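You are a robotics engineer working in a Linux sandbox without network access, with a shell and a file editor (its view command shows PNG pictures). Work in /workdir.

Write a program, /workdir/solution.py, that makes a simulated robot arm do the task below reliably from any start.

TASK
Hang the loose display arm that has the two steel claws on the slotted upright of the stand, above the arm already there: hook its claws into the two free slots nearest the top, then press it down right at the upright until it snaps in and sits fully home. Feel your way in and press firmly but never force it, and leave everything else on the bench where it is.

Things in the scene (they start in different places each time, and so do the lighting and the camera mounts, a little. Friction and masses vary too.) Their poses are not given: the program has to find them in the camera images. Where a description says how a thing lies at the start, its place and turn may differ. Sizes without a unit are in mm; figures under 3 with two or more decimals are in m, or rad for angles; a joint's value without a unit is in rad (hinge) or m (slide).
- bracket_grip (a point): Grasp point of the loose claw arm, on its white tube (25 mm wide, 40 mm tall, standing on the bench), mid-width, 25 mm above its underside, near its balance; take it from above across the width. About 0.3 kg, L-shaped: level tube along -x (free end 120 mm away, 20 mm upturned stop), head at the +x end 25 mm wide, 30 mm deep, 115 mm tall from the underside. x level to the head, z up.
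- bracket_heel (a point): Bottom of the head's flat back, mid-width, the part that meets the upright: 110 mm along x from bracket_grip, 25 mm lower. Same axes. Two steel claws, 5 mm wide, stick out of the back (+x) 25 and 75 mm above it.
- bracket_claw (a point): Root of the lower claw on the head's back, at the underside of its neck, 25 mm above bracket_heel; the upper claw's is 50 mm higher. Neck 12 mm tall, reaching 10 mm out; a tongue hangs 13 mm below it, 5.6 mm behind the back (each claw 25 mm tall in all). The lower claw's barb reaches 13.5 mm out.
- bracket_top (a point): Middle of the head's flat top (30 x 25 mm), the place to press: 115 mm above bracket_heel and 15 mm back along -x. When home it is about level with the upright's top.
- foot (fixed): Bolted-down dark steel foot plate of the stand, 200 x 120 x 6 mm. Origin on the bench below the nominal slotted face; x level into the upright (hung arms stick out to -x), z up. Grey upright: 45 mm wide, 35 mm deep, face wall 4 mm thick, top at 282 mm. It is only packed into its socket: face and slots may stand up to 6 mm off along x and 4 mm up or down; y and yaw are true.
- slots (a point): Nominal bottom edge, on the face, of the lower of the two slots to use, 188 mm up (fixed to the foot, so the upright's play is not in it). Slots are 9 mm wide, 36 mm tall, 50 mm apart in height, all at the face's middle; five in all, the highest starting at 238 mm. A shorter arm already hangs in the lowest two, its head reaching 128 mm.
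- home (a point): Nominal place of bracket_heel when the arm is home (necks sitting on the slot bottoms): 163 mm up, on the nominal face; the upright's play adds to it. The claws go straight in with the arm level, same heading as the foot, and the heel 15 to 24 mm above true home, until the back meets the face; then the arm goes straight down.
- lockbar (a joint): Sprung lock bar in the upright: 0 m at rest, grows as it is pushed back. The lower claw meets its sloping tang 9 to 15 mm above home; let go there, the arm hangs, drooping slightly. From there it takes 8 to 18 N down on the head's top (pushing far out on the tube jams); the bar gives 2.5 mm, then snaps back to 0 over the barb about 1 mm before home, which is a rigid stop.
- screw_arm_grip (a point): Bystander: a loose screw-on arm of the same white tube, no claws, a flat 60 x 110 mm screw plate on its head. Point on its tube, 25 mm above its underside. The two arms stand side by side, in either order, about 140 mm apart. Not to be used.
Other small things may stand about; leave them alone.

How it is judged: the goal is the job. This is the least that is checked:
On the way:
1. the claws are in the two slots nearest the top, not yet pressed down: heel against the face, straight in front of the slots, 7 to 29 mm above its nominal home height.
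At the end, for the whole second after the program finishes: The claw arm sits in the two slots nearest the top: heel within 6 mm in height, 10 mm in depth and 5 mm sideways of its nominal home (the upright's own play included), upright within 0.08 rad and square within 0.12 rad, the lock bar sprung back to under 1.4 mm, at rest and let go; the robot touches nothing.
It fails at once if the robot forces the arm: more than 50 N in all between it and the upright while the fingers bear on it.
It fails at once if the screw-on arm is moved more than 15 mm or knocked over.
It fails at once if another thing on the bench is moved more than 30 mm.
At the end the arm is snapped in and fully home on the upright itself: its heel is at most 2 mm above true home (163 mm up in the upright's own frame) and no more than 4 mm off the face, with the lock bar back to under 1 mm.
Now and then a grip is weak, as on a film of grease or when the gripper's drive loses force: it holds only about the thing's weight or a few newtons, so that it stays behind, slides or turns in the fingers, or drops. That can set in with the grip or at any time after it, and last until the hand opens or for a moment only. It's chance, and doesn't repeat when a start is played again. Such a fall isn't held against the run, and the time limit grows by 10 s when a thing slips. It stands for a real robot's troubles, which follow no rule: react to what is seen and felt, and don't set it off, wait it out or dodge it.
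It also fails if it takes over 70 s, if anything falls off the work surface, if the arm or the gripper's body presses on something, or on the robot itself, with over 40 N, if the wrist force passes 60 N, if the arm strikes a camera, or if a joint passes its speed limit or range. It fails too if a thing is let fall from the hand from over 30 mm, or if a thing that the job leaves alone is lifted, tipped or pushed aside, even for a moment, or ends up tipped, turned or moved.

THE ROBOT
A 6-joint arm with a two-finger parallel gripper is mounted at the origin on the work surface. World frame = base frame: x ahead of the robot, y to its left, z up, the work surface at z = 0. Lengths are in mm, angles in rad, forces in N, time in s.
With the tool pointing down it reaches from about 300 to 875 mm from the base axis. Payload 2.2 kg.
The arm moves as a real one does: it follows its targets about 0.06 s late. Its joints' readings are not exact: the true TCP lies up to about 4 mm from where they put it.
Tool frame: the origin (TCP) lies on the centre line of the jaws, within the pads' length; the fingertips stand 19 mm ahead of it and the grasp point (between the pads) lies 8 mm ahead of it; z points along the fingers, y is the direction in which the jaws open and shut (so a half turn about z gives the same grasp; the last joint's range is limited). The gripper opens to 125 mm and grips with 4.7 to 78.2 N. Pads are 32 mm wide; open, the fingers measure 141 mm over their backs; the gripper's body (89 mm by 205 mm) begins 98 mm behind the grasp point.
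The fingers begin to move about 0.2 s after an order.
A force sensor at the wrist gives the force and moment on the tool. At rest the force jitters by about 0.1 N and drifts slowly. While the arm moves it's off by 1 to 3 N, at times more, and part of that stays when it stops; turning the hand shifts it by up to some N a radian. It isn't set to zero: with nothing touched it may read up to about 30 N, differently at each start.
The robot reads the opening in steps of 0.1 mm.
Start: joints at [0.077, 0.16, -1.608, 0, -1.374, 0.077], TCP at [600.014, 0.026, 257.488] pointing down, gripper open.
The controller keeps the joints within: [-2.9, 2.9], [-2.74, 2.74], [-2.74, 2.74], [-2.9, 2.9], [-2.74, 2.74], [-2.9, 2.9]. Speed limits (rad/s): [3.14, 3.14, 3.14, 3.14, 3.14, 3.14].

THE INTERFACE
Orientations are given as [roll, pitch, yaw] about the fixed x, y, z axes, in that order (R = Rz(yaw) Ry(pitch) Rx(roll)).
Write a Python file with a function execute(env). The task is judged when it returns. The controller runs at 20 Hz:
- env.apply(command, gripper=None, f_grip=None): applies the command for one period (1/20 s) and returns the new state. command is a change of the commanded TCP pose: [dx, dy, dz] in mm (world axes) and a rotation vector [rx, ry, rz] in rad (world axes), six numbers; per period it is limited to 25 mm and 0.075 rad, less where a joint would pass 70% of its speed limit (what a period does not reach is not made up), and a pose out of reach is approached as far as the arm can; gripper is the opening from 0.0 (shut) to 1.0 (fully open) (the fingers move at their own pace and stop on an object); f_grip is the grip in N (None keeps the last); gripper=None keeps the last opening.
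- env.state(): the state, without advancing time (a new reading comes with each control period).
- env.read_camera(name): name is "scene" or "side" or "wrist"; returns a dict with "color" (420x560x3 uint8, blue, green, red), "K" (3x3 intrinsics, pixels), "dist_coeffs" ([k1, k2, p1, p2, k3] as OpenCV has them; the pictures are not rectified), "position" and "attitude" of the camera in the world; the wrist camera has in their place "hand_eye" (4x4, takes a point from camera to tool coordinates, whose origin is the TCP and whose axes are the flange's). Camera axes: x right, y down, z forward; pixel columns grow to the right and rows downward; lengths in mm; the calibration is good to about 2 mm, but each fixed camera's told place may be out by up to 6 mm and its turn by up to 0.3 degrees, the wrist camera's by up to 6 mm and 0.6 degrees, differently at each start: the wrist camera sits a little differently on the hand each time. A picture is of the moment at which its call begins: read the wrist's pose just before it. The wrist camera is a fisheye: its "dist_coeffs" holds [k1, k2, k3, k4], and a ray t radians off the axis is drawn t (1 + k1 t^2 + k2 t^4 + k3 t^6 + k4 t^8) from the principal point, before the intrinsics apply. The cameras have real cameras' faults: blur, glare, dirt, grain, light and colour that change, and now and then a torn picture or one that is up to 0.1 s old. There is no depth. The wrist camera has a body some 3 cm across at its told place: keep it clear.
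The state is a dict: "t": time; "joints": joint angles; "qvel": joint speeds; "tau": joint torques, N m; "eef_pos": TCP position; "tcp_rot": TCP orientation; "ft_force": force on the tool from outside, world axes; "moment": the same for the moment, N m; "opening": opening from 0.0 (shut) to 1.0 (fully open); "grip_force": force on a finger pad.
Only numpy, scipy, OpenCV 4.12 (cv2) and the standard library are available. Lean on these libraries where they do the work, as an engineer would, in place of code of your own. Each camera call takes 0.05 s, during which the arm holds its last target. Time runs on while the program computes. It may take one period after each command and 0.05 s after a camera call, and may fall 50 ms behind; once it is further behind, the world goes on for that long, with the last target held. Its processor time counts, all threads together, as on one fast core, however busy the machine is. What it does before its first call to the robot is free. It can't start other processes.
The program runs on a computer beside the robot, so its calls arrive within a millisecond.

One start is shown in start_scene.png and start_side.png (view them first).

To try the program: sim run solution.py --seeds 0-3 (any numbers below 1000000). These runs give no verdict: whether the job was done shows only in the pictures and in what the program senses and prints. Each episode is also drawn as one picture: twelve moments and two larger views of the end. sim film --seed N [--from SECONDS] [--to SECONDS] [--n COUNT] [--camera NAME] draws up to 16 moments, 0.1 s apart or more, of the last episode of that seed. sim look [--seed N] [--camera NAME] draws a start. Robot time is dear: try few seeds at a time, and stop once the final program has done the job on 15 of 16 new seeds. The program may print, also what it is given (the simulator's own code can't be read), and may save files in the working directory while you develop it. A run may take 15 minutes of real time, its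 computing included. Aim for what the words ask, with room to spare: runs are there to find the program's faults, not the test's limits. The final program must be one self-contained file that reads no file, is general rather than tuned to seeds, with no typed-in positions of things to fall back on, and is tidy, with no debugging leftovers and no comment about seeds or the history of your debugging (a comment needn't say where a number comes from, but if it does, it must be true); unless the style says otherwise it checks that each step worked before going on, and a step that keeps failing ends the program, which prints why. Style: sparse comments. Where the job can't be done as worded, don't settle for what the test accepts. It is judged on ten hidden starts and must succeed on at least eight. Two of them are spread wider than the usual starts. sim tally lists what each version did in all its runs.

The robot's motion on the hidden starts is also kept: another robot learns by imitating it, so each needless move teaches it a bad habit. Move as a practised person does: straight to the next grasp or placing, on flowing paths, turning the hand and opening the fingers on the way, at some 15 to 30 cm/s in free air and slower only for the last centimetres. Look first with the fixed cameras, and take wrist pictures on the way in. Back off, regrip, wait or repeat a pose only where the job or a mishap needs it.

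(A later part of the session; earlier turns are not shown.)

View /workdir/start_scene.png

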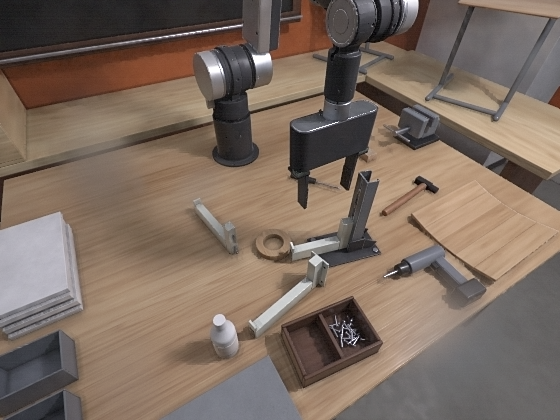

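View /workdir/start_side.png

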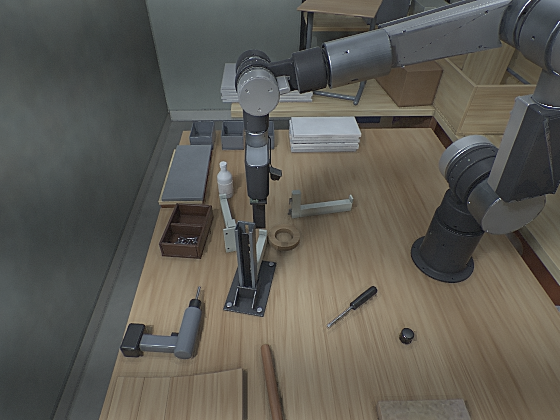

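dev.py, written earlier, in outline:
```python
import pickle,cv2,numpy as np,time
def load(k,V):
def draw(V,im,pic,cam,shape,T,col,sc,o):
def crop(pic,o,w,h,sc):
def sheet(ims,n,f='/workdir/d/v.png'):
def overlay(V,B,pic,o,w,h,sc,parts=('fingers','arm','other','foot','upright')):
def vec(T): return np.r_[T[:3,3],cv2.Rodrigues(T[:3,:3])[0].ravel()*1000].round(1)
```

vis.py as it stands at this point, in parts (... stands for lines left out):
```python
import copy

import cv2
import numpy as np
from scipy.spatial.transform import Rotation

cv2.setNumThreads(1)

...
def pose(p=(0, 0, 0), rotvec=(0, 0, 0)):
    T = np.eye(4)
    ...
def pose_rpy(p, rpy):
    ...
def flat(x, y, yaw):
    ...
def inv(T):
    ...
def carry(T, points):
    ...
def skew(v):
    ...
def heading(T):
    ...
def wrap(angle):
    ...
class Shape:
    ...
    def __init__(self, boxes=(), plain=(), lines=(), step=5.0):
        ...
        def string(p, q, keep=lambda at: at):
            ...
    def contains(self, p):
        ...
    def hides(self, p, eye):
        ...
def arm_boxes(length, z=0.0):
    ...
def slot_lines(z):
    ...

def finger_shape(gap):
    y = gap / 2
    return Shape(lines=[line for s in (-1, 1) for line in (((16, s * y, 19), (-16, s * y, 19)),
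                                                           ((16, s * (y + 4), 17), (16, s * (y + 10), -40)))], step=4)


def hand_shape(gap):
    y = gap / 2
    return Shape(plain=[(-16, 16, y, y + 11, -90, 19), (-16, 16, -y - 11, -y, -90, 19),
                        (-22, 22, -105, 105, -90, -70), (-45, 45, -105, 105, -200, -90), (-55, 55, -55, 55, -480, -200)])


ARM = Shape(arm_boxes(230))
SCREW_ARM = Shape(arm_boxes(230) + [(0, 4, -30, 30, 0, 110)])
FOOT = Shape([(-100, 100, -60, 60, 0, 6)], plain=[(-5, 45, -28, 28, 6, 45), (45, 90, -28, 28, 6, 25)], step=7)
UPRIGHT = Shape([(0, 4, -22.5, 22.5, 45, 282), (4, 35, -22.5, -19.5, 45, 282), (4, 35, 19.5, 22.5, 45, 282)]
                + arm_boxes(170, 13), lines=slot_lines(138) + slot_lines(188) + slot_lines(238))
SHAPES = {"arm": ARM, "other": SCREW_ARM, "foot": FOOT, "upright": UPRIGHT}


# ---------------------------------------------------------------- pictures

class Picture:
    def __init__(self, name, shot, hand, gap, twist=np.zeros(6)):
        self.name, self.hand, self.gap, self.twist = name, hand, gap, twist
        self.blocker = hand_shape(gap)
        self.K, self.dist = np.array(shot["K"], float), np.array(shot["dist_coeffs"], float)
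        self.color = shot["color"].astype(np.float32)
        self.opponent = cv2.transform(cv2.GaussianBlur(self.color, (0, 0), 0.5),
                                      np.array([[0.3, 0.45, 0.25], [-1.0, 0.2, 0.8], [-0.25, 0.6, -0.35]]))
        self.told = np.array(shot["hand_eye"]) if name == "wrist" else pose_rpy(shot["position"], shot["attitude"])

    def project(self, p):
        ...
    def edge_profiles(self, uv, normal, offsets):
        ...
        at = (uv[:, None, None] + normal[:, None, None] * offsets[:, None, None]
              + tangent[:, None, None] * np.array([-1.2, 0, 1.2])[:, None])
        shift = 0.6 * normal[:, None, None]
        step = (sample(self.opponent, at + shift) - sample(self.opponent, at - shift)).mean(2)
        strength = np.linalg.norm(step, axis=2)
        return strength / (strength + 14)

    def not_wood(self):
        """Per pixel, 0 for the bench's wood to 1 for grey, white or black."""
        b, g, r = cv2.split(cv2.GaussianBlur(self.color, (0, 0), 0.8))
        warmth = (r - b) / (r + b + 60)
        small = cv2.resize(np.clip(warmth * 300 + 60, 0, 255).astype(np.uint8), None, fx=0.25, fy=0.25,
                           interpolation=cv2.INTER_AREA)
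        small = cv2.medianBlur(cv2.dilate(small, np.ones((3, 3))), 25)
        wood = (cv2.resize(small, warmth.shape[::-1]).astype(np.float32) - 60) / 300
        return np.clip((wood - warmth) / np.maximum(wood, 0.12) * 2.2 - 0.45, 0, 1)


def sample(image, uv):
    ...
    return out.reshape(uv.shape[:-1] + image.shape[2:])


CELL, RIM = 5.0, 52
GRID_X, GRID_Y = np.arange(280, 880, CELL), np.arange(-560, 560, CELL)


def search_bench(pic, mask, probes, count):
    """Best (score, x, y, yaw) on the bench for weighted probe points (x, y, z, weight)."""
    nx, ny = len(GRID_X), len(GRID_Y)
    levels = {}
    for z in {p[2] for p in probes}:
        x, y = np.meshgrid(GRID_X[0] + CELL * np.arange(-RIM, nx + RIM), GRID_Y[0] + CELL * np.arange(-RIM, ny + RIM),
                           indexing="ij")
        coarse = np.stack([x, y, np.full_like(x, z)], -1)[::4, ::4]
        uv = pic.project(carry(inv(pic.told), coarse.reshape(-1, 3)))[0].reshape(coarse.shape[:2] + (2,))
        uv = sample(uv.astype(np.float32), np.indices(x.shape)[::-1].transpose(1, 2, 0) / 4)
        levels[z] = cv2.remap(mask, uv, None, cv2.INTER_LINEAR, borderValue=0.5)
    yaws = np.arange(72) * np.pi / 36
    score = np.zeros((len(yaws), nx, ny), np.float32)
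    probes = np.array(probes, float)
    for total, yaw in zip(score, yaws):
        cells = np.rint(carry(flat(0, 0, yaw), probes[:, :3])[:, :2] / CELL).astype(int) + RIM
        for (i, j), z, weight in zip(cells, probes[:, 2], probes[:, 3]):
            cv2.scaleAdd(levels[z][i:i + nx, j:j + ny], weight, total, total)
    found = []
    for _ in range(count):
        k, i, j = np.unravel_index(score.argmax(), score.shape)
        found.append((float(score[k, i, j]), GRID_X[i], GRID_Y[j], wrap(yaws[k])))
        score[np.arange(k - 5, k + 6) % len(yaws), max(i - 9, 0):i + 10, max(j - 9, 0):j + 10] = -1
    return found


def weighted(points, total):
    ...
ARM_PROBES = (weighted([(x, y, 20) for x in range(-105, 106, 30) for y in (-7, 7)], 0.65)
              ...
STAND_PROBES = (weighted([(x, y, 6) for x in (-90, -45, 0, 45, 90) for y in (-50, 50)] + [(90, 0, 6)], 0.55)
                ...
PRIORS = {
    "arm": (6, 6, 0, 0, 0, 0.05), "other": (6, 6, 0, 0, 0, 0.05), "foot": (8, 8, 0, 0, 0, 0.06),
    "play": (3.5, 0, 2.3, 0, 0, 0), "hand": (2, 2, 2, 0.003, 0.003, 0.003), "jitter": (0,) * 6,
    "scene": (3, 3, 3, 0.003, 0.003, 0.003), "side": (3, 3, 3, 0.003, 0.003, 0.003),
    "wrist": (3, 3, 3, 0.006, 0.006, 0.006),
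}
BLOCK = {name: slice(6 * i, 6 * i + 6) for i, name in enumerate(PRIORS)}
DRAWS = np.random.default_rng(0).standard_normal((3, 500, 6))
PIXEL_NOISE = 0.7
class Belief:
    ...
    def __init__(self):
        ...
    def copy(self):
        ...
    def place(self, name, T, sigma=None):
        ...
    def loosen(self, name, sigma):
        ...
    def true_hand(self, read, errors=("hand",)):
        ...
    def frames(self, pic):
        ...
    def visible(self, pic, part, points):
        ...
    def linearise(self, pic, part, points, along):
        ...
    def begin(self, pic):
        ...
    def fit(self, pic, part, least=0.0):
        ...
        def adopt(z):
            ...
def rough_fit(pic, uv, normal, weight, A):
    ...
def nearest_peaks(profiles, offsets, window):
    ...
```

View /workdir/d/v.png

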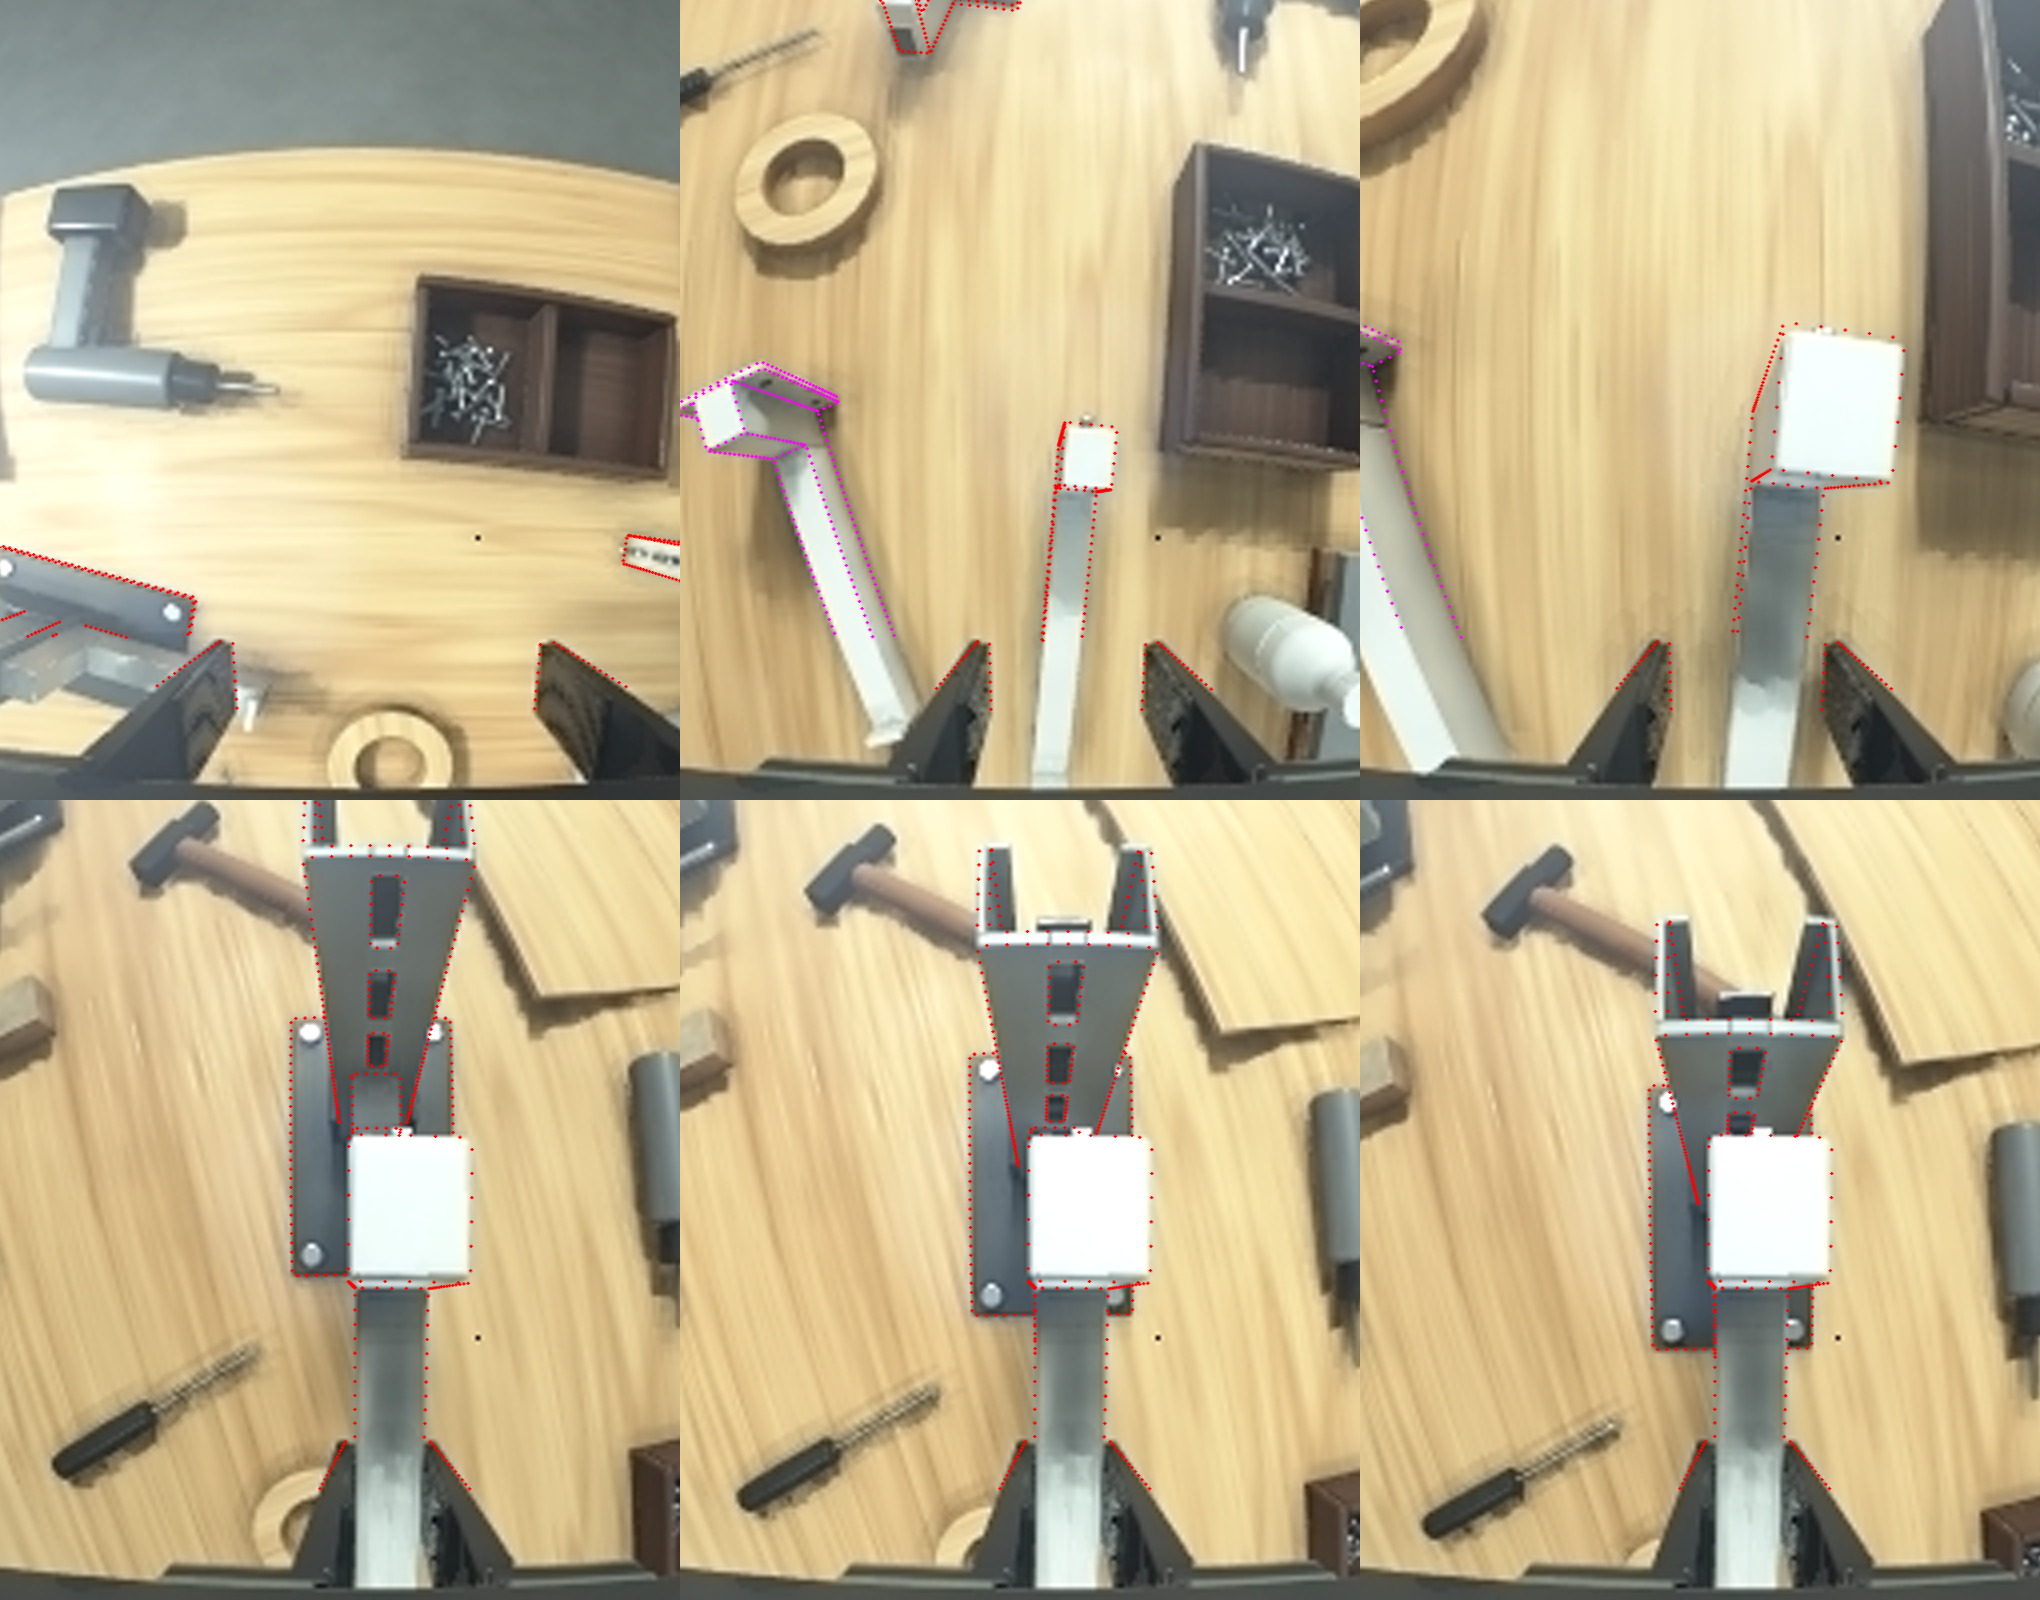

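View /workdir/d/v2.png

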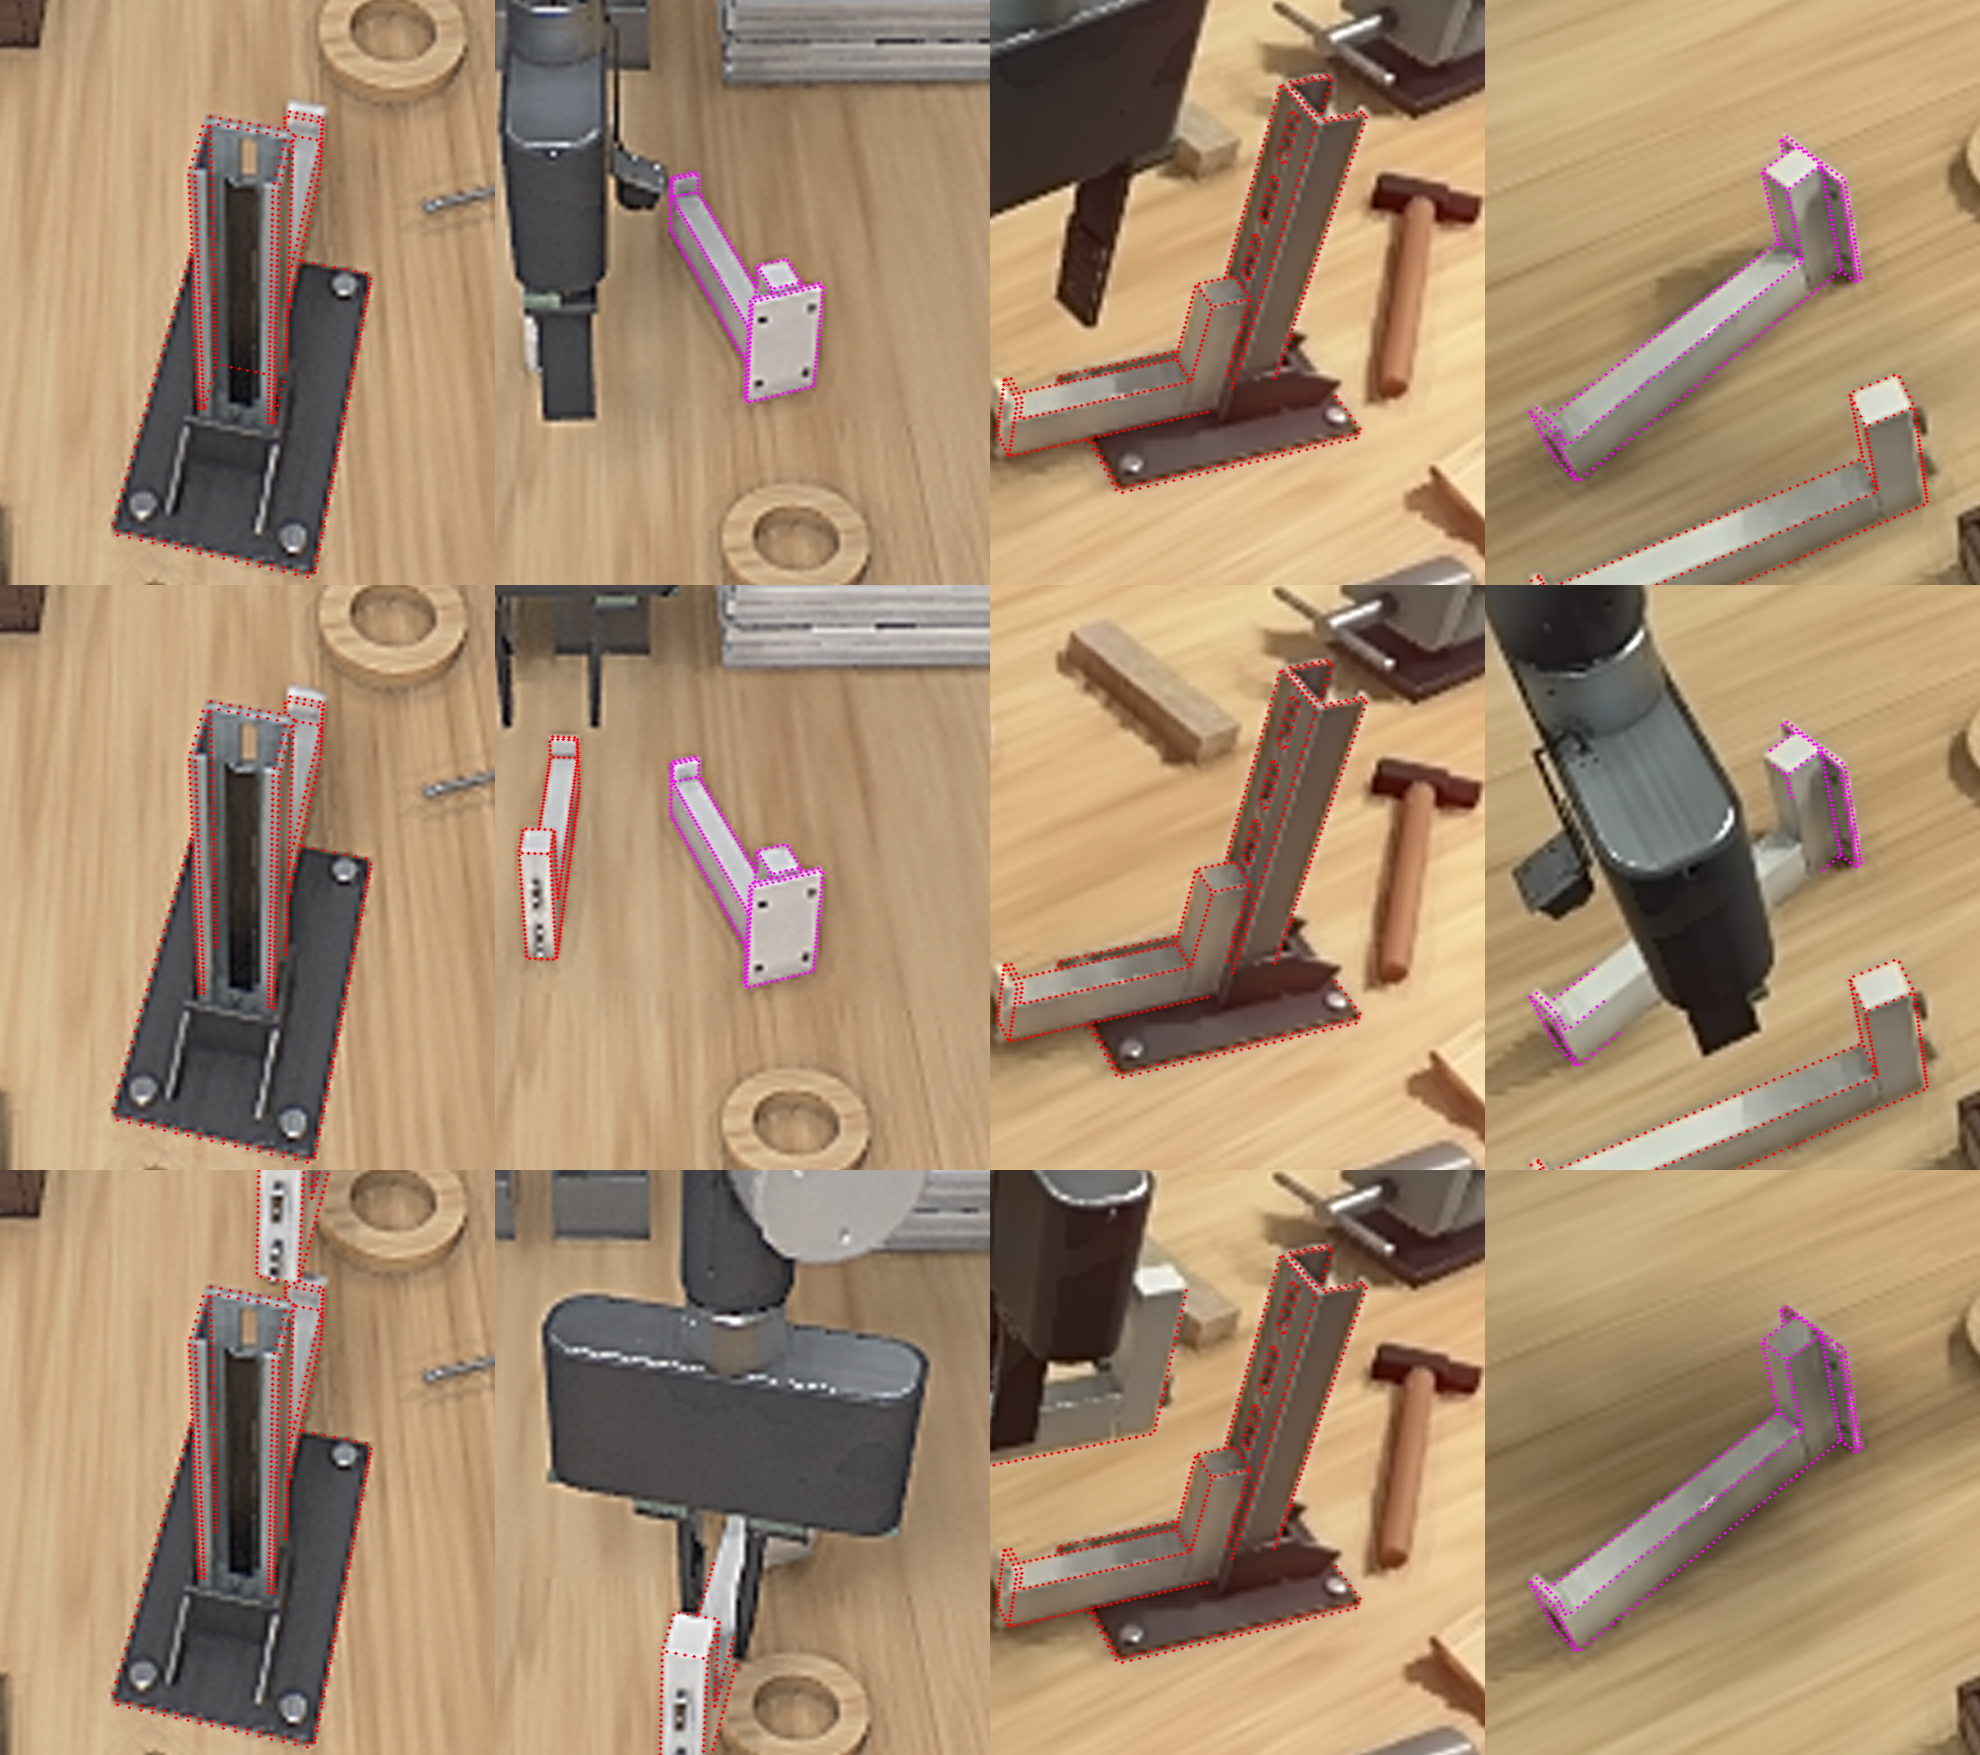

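```bash
cd /workdir; python3 - <<'E'
s=open('vis.py').read()
s=s.replace('''def hand_shape(gap):
    y = gap / 2
    return Shape(plain=[(-16, 16, y, y + 11, -90, 19), (-16, 16, -y - 11, -y, -90, 19),
                        (-22, 22, -105, 105, -90, -70), (-45, 45, -105, 105, -200, -90), (-55, 55, -55, 55, -480, -200)])
''','''def hand_shape(gap, body):
    y = gap / 2
    fingers = [(-16, 16, y, y + 11, -90, 19), (-16, 16, -y - 11, -y, -90, 19)]
    return Shape(plain=fingers + body * [(-35, 35, -105, 105, -200, -70), (-55, 55, -55, 55, -480, -170)])
''').replace("hand_shape(gap)\n","hand_shape(gap, body=name != \"wrist\")\n").replace("arm_boxes(170","arm_boxes(180")
s=s.replace("    def not_wood(self):","    @functools.cached_property\n    def not_wood(self):").replace("import copy","import copy\nimport functools")
s=s.replace("def search_bench(pic, mask, probes","def search_bench(pic, probes").replace("cv2.remap(mask,","cv2.remap(pic.not_wood,")
s+='''

# ---------------------------------------------------------------- finding things

class Failure(Exception):
    pass


HEEL = pose((110, 0, 0))
WINGS = np.array([(x, y, z) for x in (-0.5, 4.5) for y in (-25, -19, 19, 25) for z in range(15, 105, 10)], float)


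def fit_all(belief, pics, parts, least=0.0):
    """Fit parts in several pictures; returns the mean edge strength."""
    results = []
    for pic in pics:
        belief.begin(pic)
        results += [belief.fit(pic, part, least) for part in parts if part != "fingers" or pic.name == "wrist"]
    support, count = np.array(results).T
    return support @ count / max(count.sum(), 1)


def masked(belief, pic, part, points):
    """not_wood at those of a part's points which the picture shows."""
    points = points[belief.visible(pic, part, points)]
    if not len(points):
        return np.zeros(0)
    frames = belief.frames(pic)
    return sample(pic.not_wood, pic.project(carry(inv(frames["camera"][0]) @ frames[part][0], points))[0])


def find_stand(belief, scene, side):
    trials = []
    for score, *place in search_bench(side, STAND_PROBES, 2):
        trial = belief.copy()
        trial.place("foot", flat(*place))
        trials.append((fit_all(trial, (side, scene), ("foot", "upright")), score, trial))
    support, score, best = max(trials, key=lambda t: t[0] + 0.3 * t[1])
    print("stand", [np.round(t[:2], 2) for t in trials])
    if support < 0.3:
        raise Failure("the stand is not to be seen")
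    return best


def spine(T):
    return carry(T, [(x, 0, 0) for x in range(-220, 0, 15)])[:, :2]


def separation(a, b):
    return np.linalg.norm(spine(a)[:, None] - spine(b), axis=2).min()


def find_arms(belief, scene, side):
    """Both loose arms, the claw arm told from the other by the screw plate."""
    trials = []
    for score, *place in search_bench(scene, ARM_PROBES, 14):
        T = flat(*place) @ HEEL
        if separation(T, belief.T["foot"] @ pose((60, 0, 0))) < 60:
            continue
        trial = belief.copy()
        trial.place("arm", T)
        support = fit_all(trial, (scene, side), ("arm",))
        trials.append((support + 0.3 * score, trial.T["arm"], support, score))
    trials.sort(key=lambda t: -t[0])
    first = trials[0][1]
    second = next(t[1] for t in trials if separation(t[1], first) > 25)
    print("arms", [(np.round(t[2:], 2).tolist(), int(separation(t[1], first))) for t in trials[:6]])
    pairs = []
    for claw, screw in ((first, second), (second, first)):
        trial = belief.copy()
        trial.place("arm", claw, (3, 3, 0, 0, 0, 0.02))
        trial.place("other", screw, (3, 3, 0, 0, 0, 0.02))
        support = fit_all(trial, (scene, side), ("arm", "other"))
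        wings = [np.concatenate([masked(trial, pic, part, WINGS) for pic in (scene, side)]) for part in ("other", "arm")]
        pairs.append((support, trial, [(round(float(w.mean()),2), len(w)) for w in wings]))
    print("pairs", [(round(p[0], 3), p[2]) for p in pairs])
    return max(pairs, key=lambda p: p[0])[1]
'''
open('vis.py','w').write(s)
E
cat > t4.py <<'E'
import vis as V
from dev import *
ims=[];out={}
for k in range(24):
    P=load(k,V);t=time.time()
    B=V.find_stand(V.Belief(),P['scene'],P['side']);B=V.find_arms(B,P['scene'],P['side'])
    V.fit_all(B,[P['wrist']],('fingers','foot'),.3)
    print(k,round(time.time()-t,2),vec(B.T['play'])[[0,2]],vec(B.T['wrist']),vec(B.T['arm']))
    out[k]=B
    ims.append(overlay(V,B,P['scene'],(70,170),240,190,1.7,('arm','other')))
sheet(ims,5);pickle.dump(out,open('d/B.pkl','wb'))
for n in ('play','wrist','scene','side'): a=np.array([vec(b.T[n]) for b in out.values()]);print(n,a.mean(0),a.std(0))
E
python3 t4.py
```

View /workdir/d/v.png

```text
stand [array([0.59, 0.98]), array([0.41, 0.71])]
arms [([0.62, 0.96], 0), ([0.52, 0.92], 77), ([0.25, 0.91], 0), ([0.26, 0.86], 3), ([0.22, 0.82], 140), ([0.23, 0.78], 427)]
pairs [(np.float64(0.599), [(0.82, 54), (0.02, 76)]), (np.float64(0.507), [(0.03, 38), (0.79, 110)])]
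0 0.34 [4.4 3. ] [-1.1 -3.3  2.2  2.9 -1.5  0.6] [  459.1  -449.5     0.     -0.     -0.  -2573.9]
stand [array([0.57, 0.95]), array([0.38, 0.75])]
arms [([0.47, 1.0], 0), ([0.48, 0.95], 105), ([0.33, 0.71], 3), ([0.28, 0.78], 659), ([0.21, 0.76], 471), ([0.15, 0.84], 293)]
pairs [(np.float64(0.443), [(0.19, 36), (0.61, 144)]), (np.float64(0.492), [(0.52, 72), (0.22, 72)])]
1 0.31 [4.4 2.2] [ 4.2 -2.1  1.6  3.9  1.2  1.7] [  616.1  -365.      0.     -0.     -0.  -1223.9]
stand [array([0.58, 0.95]), array([0.39, 0.74])]
arms [([0.57, 0.98], 0), ([0.49, 0.98], 114), ([0.44, 0.74], 5), ([0.34, 0.65], 5), ([0.29, 0.72], 116), ([0.22, 0.73], 168)]
pairs [(np.float64(0.551), [(0.89, 54), (0.04, 46)]), (np.float64(0.491), [(0.09, 22), (0.87, 108)])]
2 0.32 [ 1.1 -1.4] [ 0.3 -3.3 -0.3  4.3 -6.1 -1.5] [ 631.  -210.1   -0.    -0.    -0.  1493.1]
stand [array([0.56, 0.95]), array([0.4 , 0.82])]
arms [([0.63, 0.73], 0), ([0.5, 0.87], 3), ([0.46, 0.8], 0), ([0.43, 0.84], 3), ([0.41, 0.86], 94), ([0.4, 0.71], 1)]
pairs [(np.float64(0.535), [(0.46, 54), (0.13, 135)]), (np.float64(0.474), [(0.12, 90), (0.44, 108)])]
3 0.34 [-4.4 -0.2] [ 0.5  0.3  3.3  5.2 -1.4  1.6] [ 511.2 -346.9   -0.    -0.    -0.  3057.7]
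stand [array([0.52, 0.9 ]), array([0.19, 0.66])]
arms [([0.55, 0.91], 0), ([0.54, 0.83], 124), ([0.4, 0.76], 124), ([0.27, 0.82], 634), ([0.24, 0.78], 589), ([0.22, 0.77], 465)]
pairs [(np.float64(0.505), [(0.1, 54), (0.42, 72)]), (np.float64(0.542), [(0.41, 31), (0.12, 126)])]
4 0.29 [2.3 2.8] [ 0.4  1.5 -1.2 -1.9 -0.8  1.8] [ 414.2 -274.4   -0.    -0.    -0.  1561.7]
stand [array([0.59, 0.82]), array([0.23, 0.72])]
arms [([0.52, 0.82], 0), ([0.48, 0.93], 96), ([0.31, 0.69], 289), ([0.28, 0.71], 323), ([0.27, 0.66], 161), ([0.26, 0.66], 333)]
pairs [(np.float64(0.524), [(0.83, 72), (0.34, 130)]), (np.float64(0.458), [(0.35, 62), (0.85, 144)])]
5 0.33 [ 4.2 -1.2] [-0.7  3.5  0.9 -4.  -2.6 -1.7] [ 569.9 -140.4    0.    -0.    -0.   649.7]
stand [array([0.51, 0.98]), array([0.36, 0.78])]
arms [([0.53, 0.78], 0), ([0.42, 0.87], 69), ([0.23, 0.72], 241), ([0.23, 0.71], 415), ([0.19, 0.77], 389), ([0.19, 0.75], 450)]
pairs [(np.float64(0.506), [(0.46, 54), (0.0, 72)]), (np.float64(0.439), [(0.0, 36), (0.47, 110)])]
6 0.32 [4.6 3. ] [-0.8 -0.7  3.8  3.7 -4.2  1.2] [  474.5  -380.6    -0.      0.      0.  -2167.5]
stand [array([0.6 , 0.89]), array([0.13, 0.7 ])]
arms [([0.49, 0.95], 0), ([0.46, 0.95], 84), ([0.33, 0.88], 2), ([0.27, 0.86], 5), ([0.25, 0.81], 474), ([0.26, 0.77], 2)]
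pairs [(np.float64(0.511), [(0.82, 91), (0.15, 92)]), (np.float64(0.435), [(0.12, 46), (0.85, 126)])]
7 0.33 [4.  0.1] [ 1.8 -0.1  2.8  3.1 -0.6  1.6] [  436.7  -452.4    -0.      0.      0.  -2768.7]
stand [array([0.58, 0.91]), array([0.55, 0.73])]
arms [([0.56, 0.75], 0), ([0.49, 0.74], 97), ([0.26, 0.78], 382), ([0.24, 0.79], 394), ([0.17, 0.86], 164), ([0.16, 0.91], 580)]
pairs [(np.float64(0.56), [(0.29, 54), (0.04, 72)]), (np.float64(0.487), [(0.01, 45), (0.32, 112)])]
8 0.28 [ 5.2 -0.1] [ 1.8 -1.2  2.1  3.4  0.9 -3.8] [ 598.5 -222.9   -0.    -0.     0.  1170.7]
stand [array([0.56, 1.  ]), array([0.39, 0.8 ])]
arms [([0.57, 0.8], 0), ([0.5, 0.9], 112), ([0.22, 0.65], 189), ([0.2, 0.65], 368), ([0.19, 0.68], 267), ([0.19, 0.66], 482)]
pairs [(np.float64(0.578), [(0.54, 76), (0.28, 88)]), (np.float64(0.512), [(0.28, 45), (0.64, 126)])]
9 0.29 [2.5 3.8] [-1.1 -0.3  3.2 -0.4 -5.7 -2. ] [ 582.1 -153.9    0.    -0.     0.  1229.5]
stand [array([0.53, 1.  ]), array([0.35, 0.83])]
arms [([0.52, 0.95], 0), ([0.46, 0.92], 61), ([0.36, 0.8], 3), ([0.28, 0.79], 69), ([0.24, 0.79], 16), ([0.2, 0.87], 103)]
pairs [(np.float64(0.434), [(0.18, 56), (0.79, 58)]), (np.float64(0.498), [(0.88, 29), (0.22, 112)])]
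10 0.28 [-0.4  2.5] [ 4.8 -1.8 -1.8  4.1 -4.2 -0.6] [ 373.5 -248.5   -0.     0.    -0.  2574.5]
stand [array([0.58, 0.85]), array([0.19, 0.68])]
arms [([0.56, 0.88], 0), ([0.53, 0.8], 132), ([0.3, 0.9], 152), ([0.33, 0.72], 104), ([0.26, 0.76], 205), ([0.21, 0.76], 369)]
pairs [(np.float64(0.487), [(0.03, 63), (0.24, 44)]), (np.float64(0.536), [(0.31, 23), (0.06, 126)])]
11 0.3 [-4.  -1.4] [-1.5 -3.7 -1.1  4.8 -3.7 -1.1] [ 281.8 -316.1    0.     0.     0.  2963.7]
stand [array([0.54, 1.  ]), array([0.36, 0.77])]
arms [([0.57, 0.97], 0), ([0.48, 0.98], 143), ([0.3, 0.98], 0), ([0.29, 0.86], 133), ([0.25, 0.88], 4), ([0.19, 0.83], 632)]
pairs [(np.float64(0.561), [(0.32, 45), (0.04, 92)]), (np.float64(0.486), [(0.04, 46), (0.37, 94)])]
12 0.3 [ 4. -1.] [ 1.   1.   4.8  1.8 -0.3 -1.1] [  446.3  -319.1    -0.     -0.      0.  -2918.7]
stand [array([0.58, 1.  ]), array([0.39, 0.77])]
arms [([0.49, 0.96], 0), ([0.47, 0.94], 95), ([0.35, 0.72], 100), ([0.2, 0.69], 297), ([0.15, 0.83], 266), ([0.15, 0.83], 336)]
pairs [(np.float64(0.475), [(0.12, 45), (0.81, 108)]), (np.float64(0.521), [(0.84, 54), (0.18, 72)])]
13 0.31 [-1.1 -0.6] [-2.5 -0.7  3.2 -0.6 -3.9 -2.5] [ 628.6 -225.4    0.     0.     0.  1144.8]
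stand [array([0.53, 0.94]), array([0.4 , 0.78])]
arms [([0.56, 1.0], 0), ([0.57, 0.96], 72), ([0.44, 0.74], 6), ([0.31, 0.76], 365), ([0.21, 0.91], 96), ([0.23, 0.82], 653)]
pairs [(np.float64(0.515), [(0.04, 37), (0.59, 72)]), (np.float64(0.572), [(0.54, 39), (0.03, 74)])]
14 0.29 [3.3 1.6] [-0.4 -2.3  1.7  2.9 -2.2 -1. ] [  501.5  -343.2    -0.      0.      0.  -2082.9]
stand [array([0.5, 1. ]), array([0.35, 0.78])]
arms [([0.57, 1.0], 0), ([0.56, 1.0], 116), ([0.38, 0.78], 2), ([0.32, 0.84], 174), ([0.34, 0.75], 97), ([0.28, 0.76], 368)]
pairs [(np.float64(0.507), [(0.13, 72), (0.83, 58)]), (np.float64(0.563), [(0.83, 29), (0.18, 144)])]
15 0.32 [3.9 1.9] [ 4.  -0.3  0.9  3.6  1.5  0.8] [ 490.  -343.5    0.    -0.     0.    73.2]
stand [array([0.49, 0.86]), array([0.33, 0.71])]
arms [([0.57, 0.92], 0), ([0.55, 0.81], 80), ([0.26, 0.79], 669), ([0.2, 0.83], 2), ([0.18, 0.8], 386), ([0.18, 0.74], 82)]
pairs [(np.float64(0.511), [(0.11, 44), (0.65, 46)]), (np.float64(0.554), [(0.69, 23), (0.1, 86)])]
16 0.29 [2.8 2.8] [ 1.5 -2.8  2.8  6.4 -1.9  0. ] [  495.5  -479.4     0.     -0.     -0.  -1677.8]
stand [array([0.59, 0.98]), array([0.39, 0.82])]
arms [([0.57, 0.96], 0), ([0.58, 0.84], 59), ([0.47, 0.89], 28), ([0.35, 0.74], 2), ([0.25, 0.73], 593), ([0.19, 0.86], 6)]
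pairs [(np.float64(0.573), [(0.42, 40), (0.33, 108)]), (np.float64(0.526), [(0.32, 54), (0.54, 80)])]
17 0.33 [-2.5  0.5] [ 1.6  2.3  5.   0.8 -2.7 -2.4] [ 377.  -344.6   -0.    -0.    -0.  2376.5]
stand [array([0.56, 0.99]), array([0.33, 0.76])]
arms [([0.59, 0.89], 0), ([0.52, 0.96], 88), ([0.39, 0.75], 49), ([0.29, 0.76], 617), ([0.22, 0.74], 641), ([0.19, 0.79], 304)]
pairs [(np.float64(0.562), [(0.55, 33), (0.24, 108)]), (np.float64(0.504), [(0.24, 54), (0.49, 69)])]
18 0.31 [4.8 2.3] [ 0.2 -3.6  3.3  3.3 -3.7 -1.4] [ 404.6 -230.1    0.    -0.     0.  2046.6]
stand [array([0.55, 0.95]), array([0.27, 0.72])]
arms [([0.57, 0.95], 0), ([0.52, 0.92], 63), ([0.38, 0.74], 2), ([0.24, 0.85], 64), ([0.21, 0.81], 93), ([0.21, 0.74], 7)]
pairs [(np.float64(0.579), [(0.69, 41), (0.31, 72)]), (np.float64(0.498), [(0.31, 36), (0.67, 81)])]
19 0.33 [4.7 2.9] [ 3.5 -1.3  1.5 -0.1 -1.3 -3.7] [ 613.7 -321.9    0.    -0.    -0.   631.7]
stand [array([0.54, 0.95]), array([0.37, 0.74])]
arms [([0.53, 0.88], 0), ([0.53, 0.78], 113), ([0.38, 0.81], 81), ([0.32, 0.8], 125), ([0.29, 0.89], 72), ([0.29, 0.77], 30)]
pairs [(np.float64(0.486), [(0.18, 72), (0.25, 108)]), (np.float64(0.549), [(0.28, 54), (0.2, 144)])]
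20 0.33 [ 0.1 -1.8] [0.3 0.2 3.7 5.4 0.1 2.2] [ 508.9 -280.8   -0.    -0.     0.  2817.6]
stand [array([0.55, 0.98]), array([0.4 , 0.75])]
arms [([0.48, 1.0], 0), ([0.44, 0.89], 101), ([0.25, 0.86], 386), ([0.24, 0.79], 558), ([0.25, 0.75], 172), ([0.19, 0.91], 119)]
pairs [(np.float64(0.513), [(0.97, 63), (0.33, 111)]), (np.float64(0.44), [(0.24, 56), (0.96, 126)])]
21 0.35 [ 2.2 -0. ] [ 0.4  1.4  2.8  1.  -3.6  0.2] [ 660.1 -247.5    0.    -0.    -0.   946.4]
stand [array([0.58, 0.99]), array([0.42, 0.83])]
arms [([0.57, 0.99], 0), ([0.53, 0.94], 80), ([0.36, 0.75], 82), ([0.24, 0.79], 3), ([0.15, 0.86], 283), ([0.18, 0.71], 321)]
pairs [(np.float64(0.581), [(0.54, 20), (0.26, 125)]), (np.float64(0.497), [(0.27, 63), (0.49, 41)])]
22 0.28 [-0.5  2.5] [-0.3 -1.4 -0.4  0.1 -2.5  1.9] [ 515.3 -209.5    0.     0.     0.   843.9]
stand [array([0.56, 0.94]), array([0.39, 0.71])]
arms [([0.54, 0.99], 0), ([0.48, 1.0], 97), ([0.31, 0.79], 93), ([0.2, 0.89], 1), ([0.23, 0.79], 387), ([0.18, 0.87], 183)]
pairs [(np.float64(0.518), [(0.44, 45), (0.0, 72)]), (np.float64(0.471), [(0.0, 36), (0.5, 72)])]
23 0.35 [ 2.9 -1.8] [-0.4 -1.9  4.   5.1 -2.2 -3.4] [  393.7  -324.2     0.     -0.      0.  -2481.2]
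play [2.02 0.   0.93 0.   0.   0.  ] [2.79 0.   1.8  0.   0.   0.  ]
wrist [ 0.73 -0.86  2.03  2.45 -2.14 -0.53] [1.85 1.87 1.86 2.53 2.   1.85]
scene [-0.03 -1.1  -0.96  1.1  -0.53 -0.18] [0.89 1.32 1.09 1.45 0.93 1.33]
side [ 1.66 -0.86 -0.01 -0.05  1.18  0.9 ] [1.29 1.28 0.93 1.24 1.42 1.56]
```

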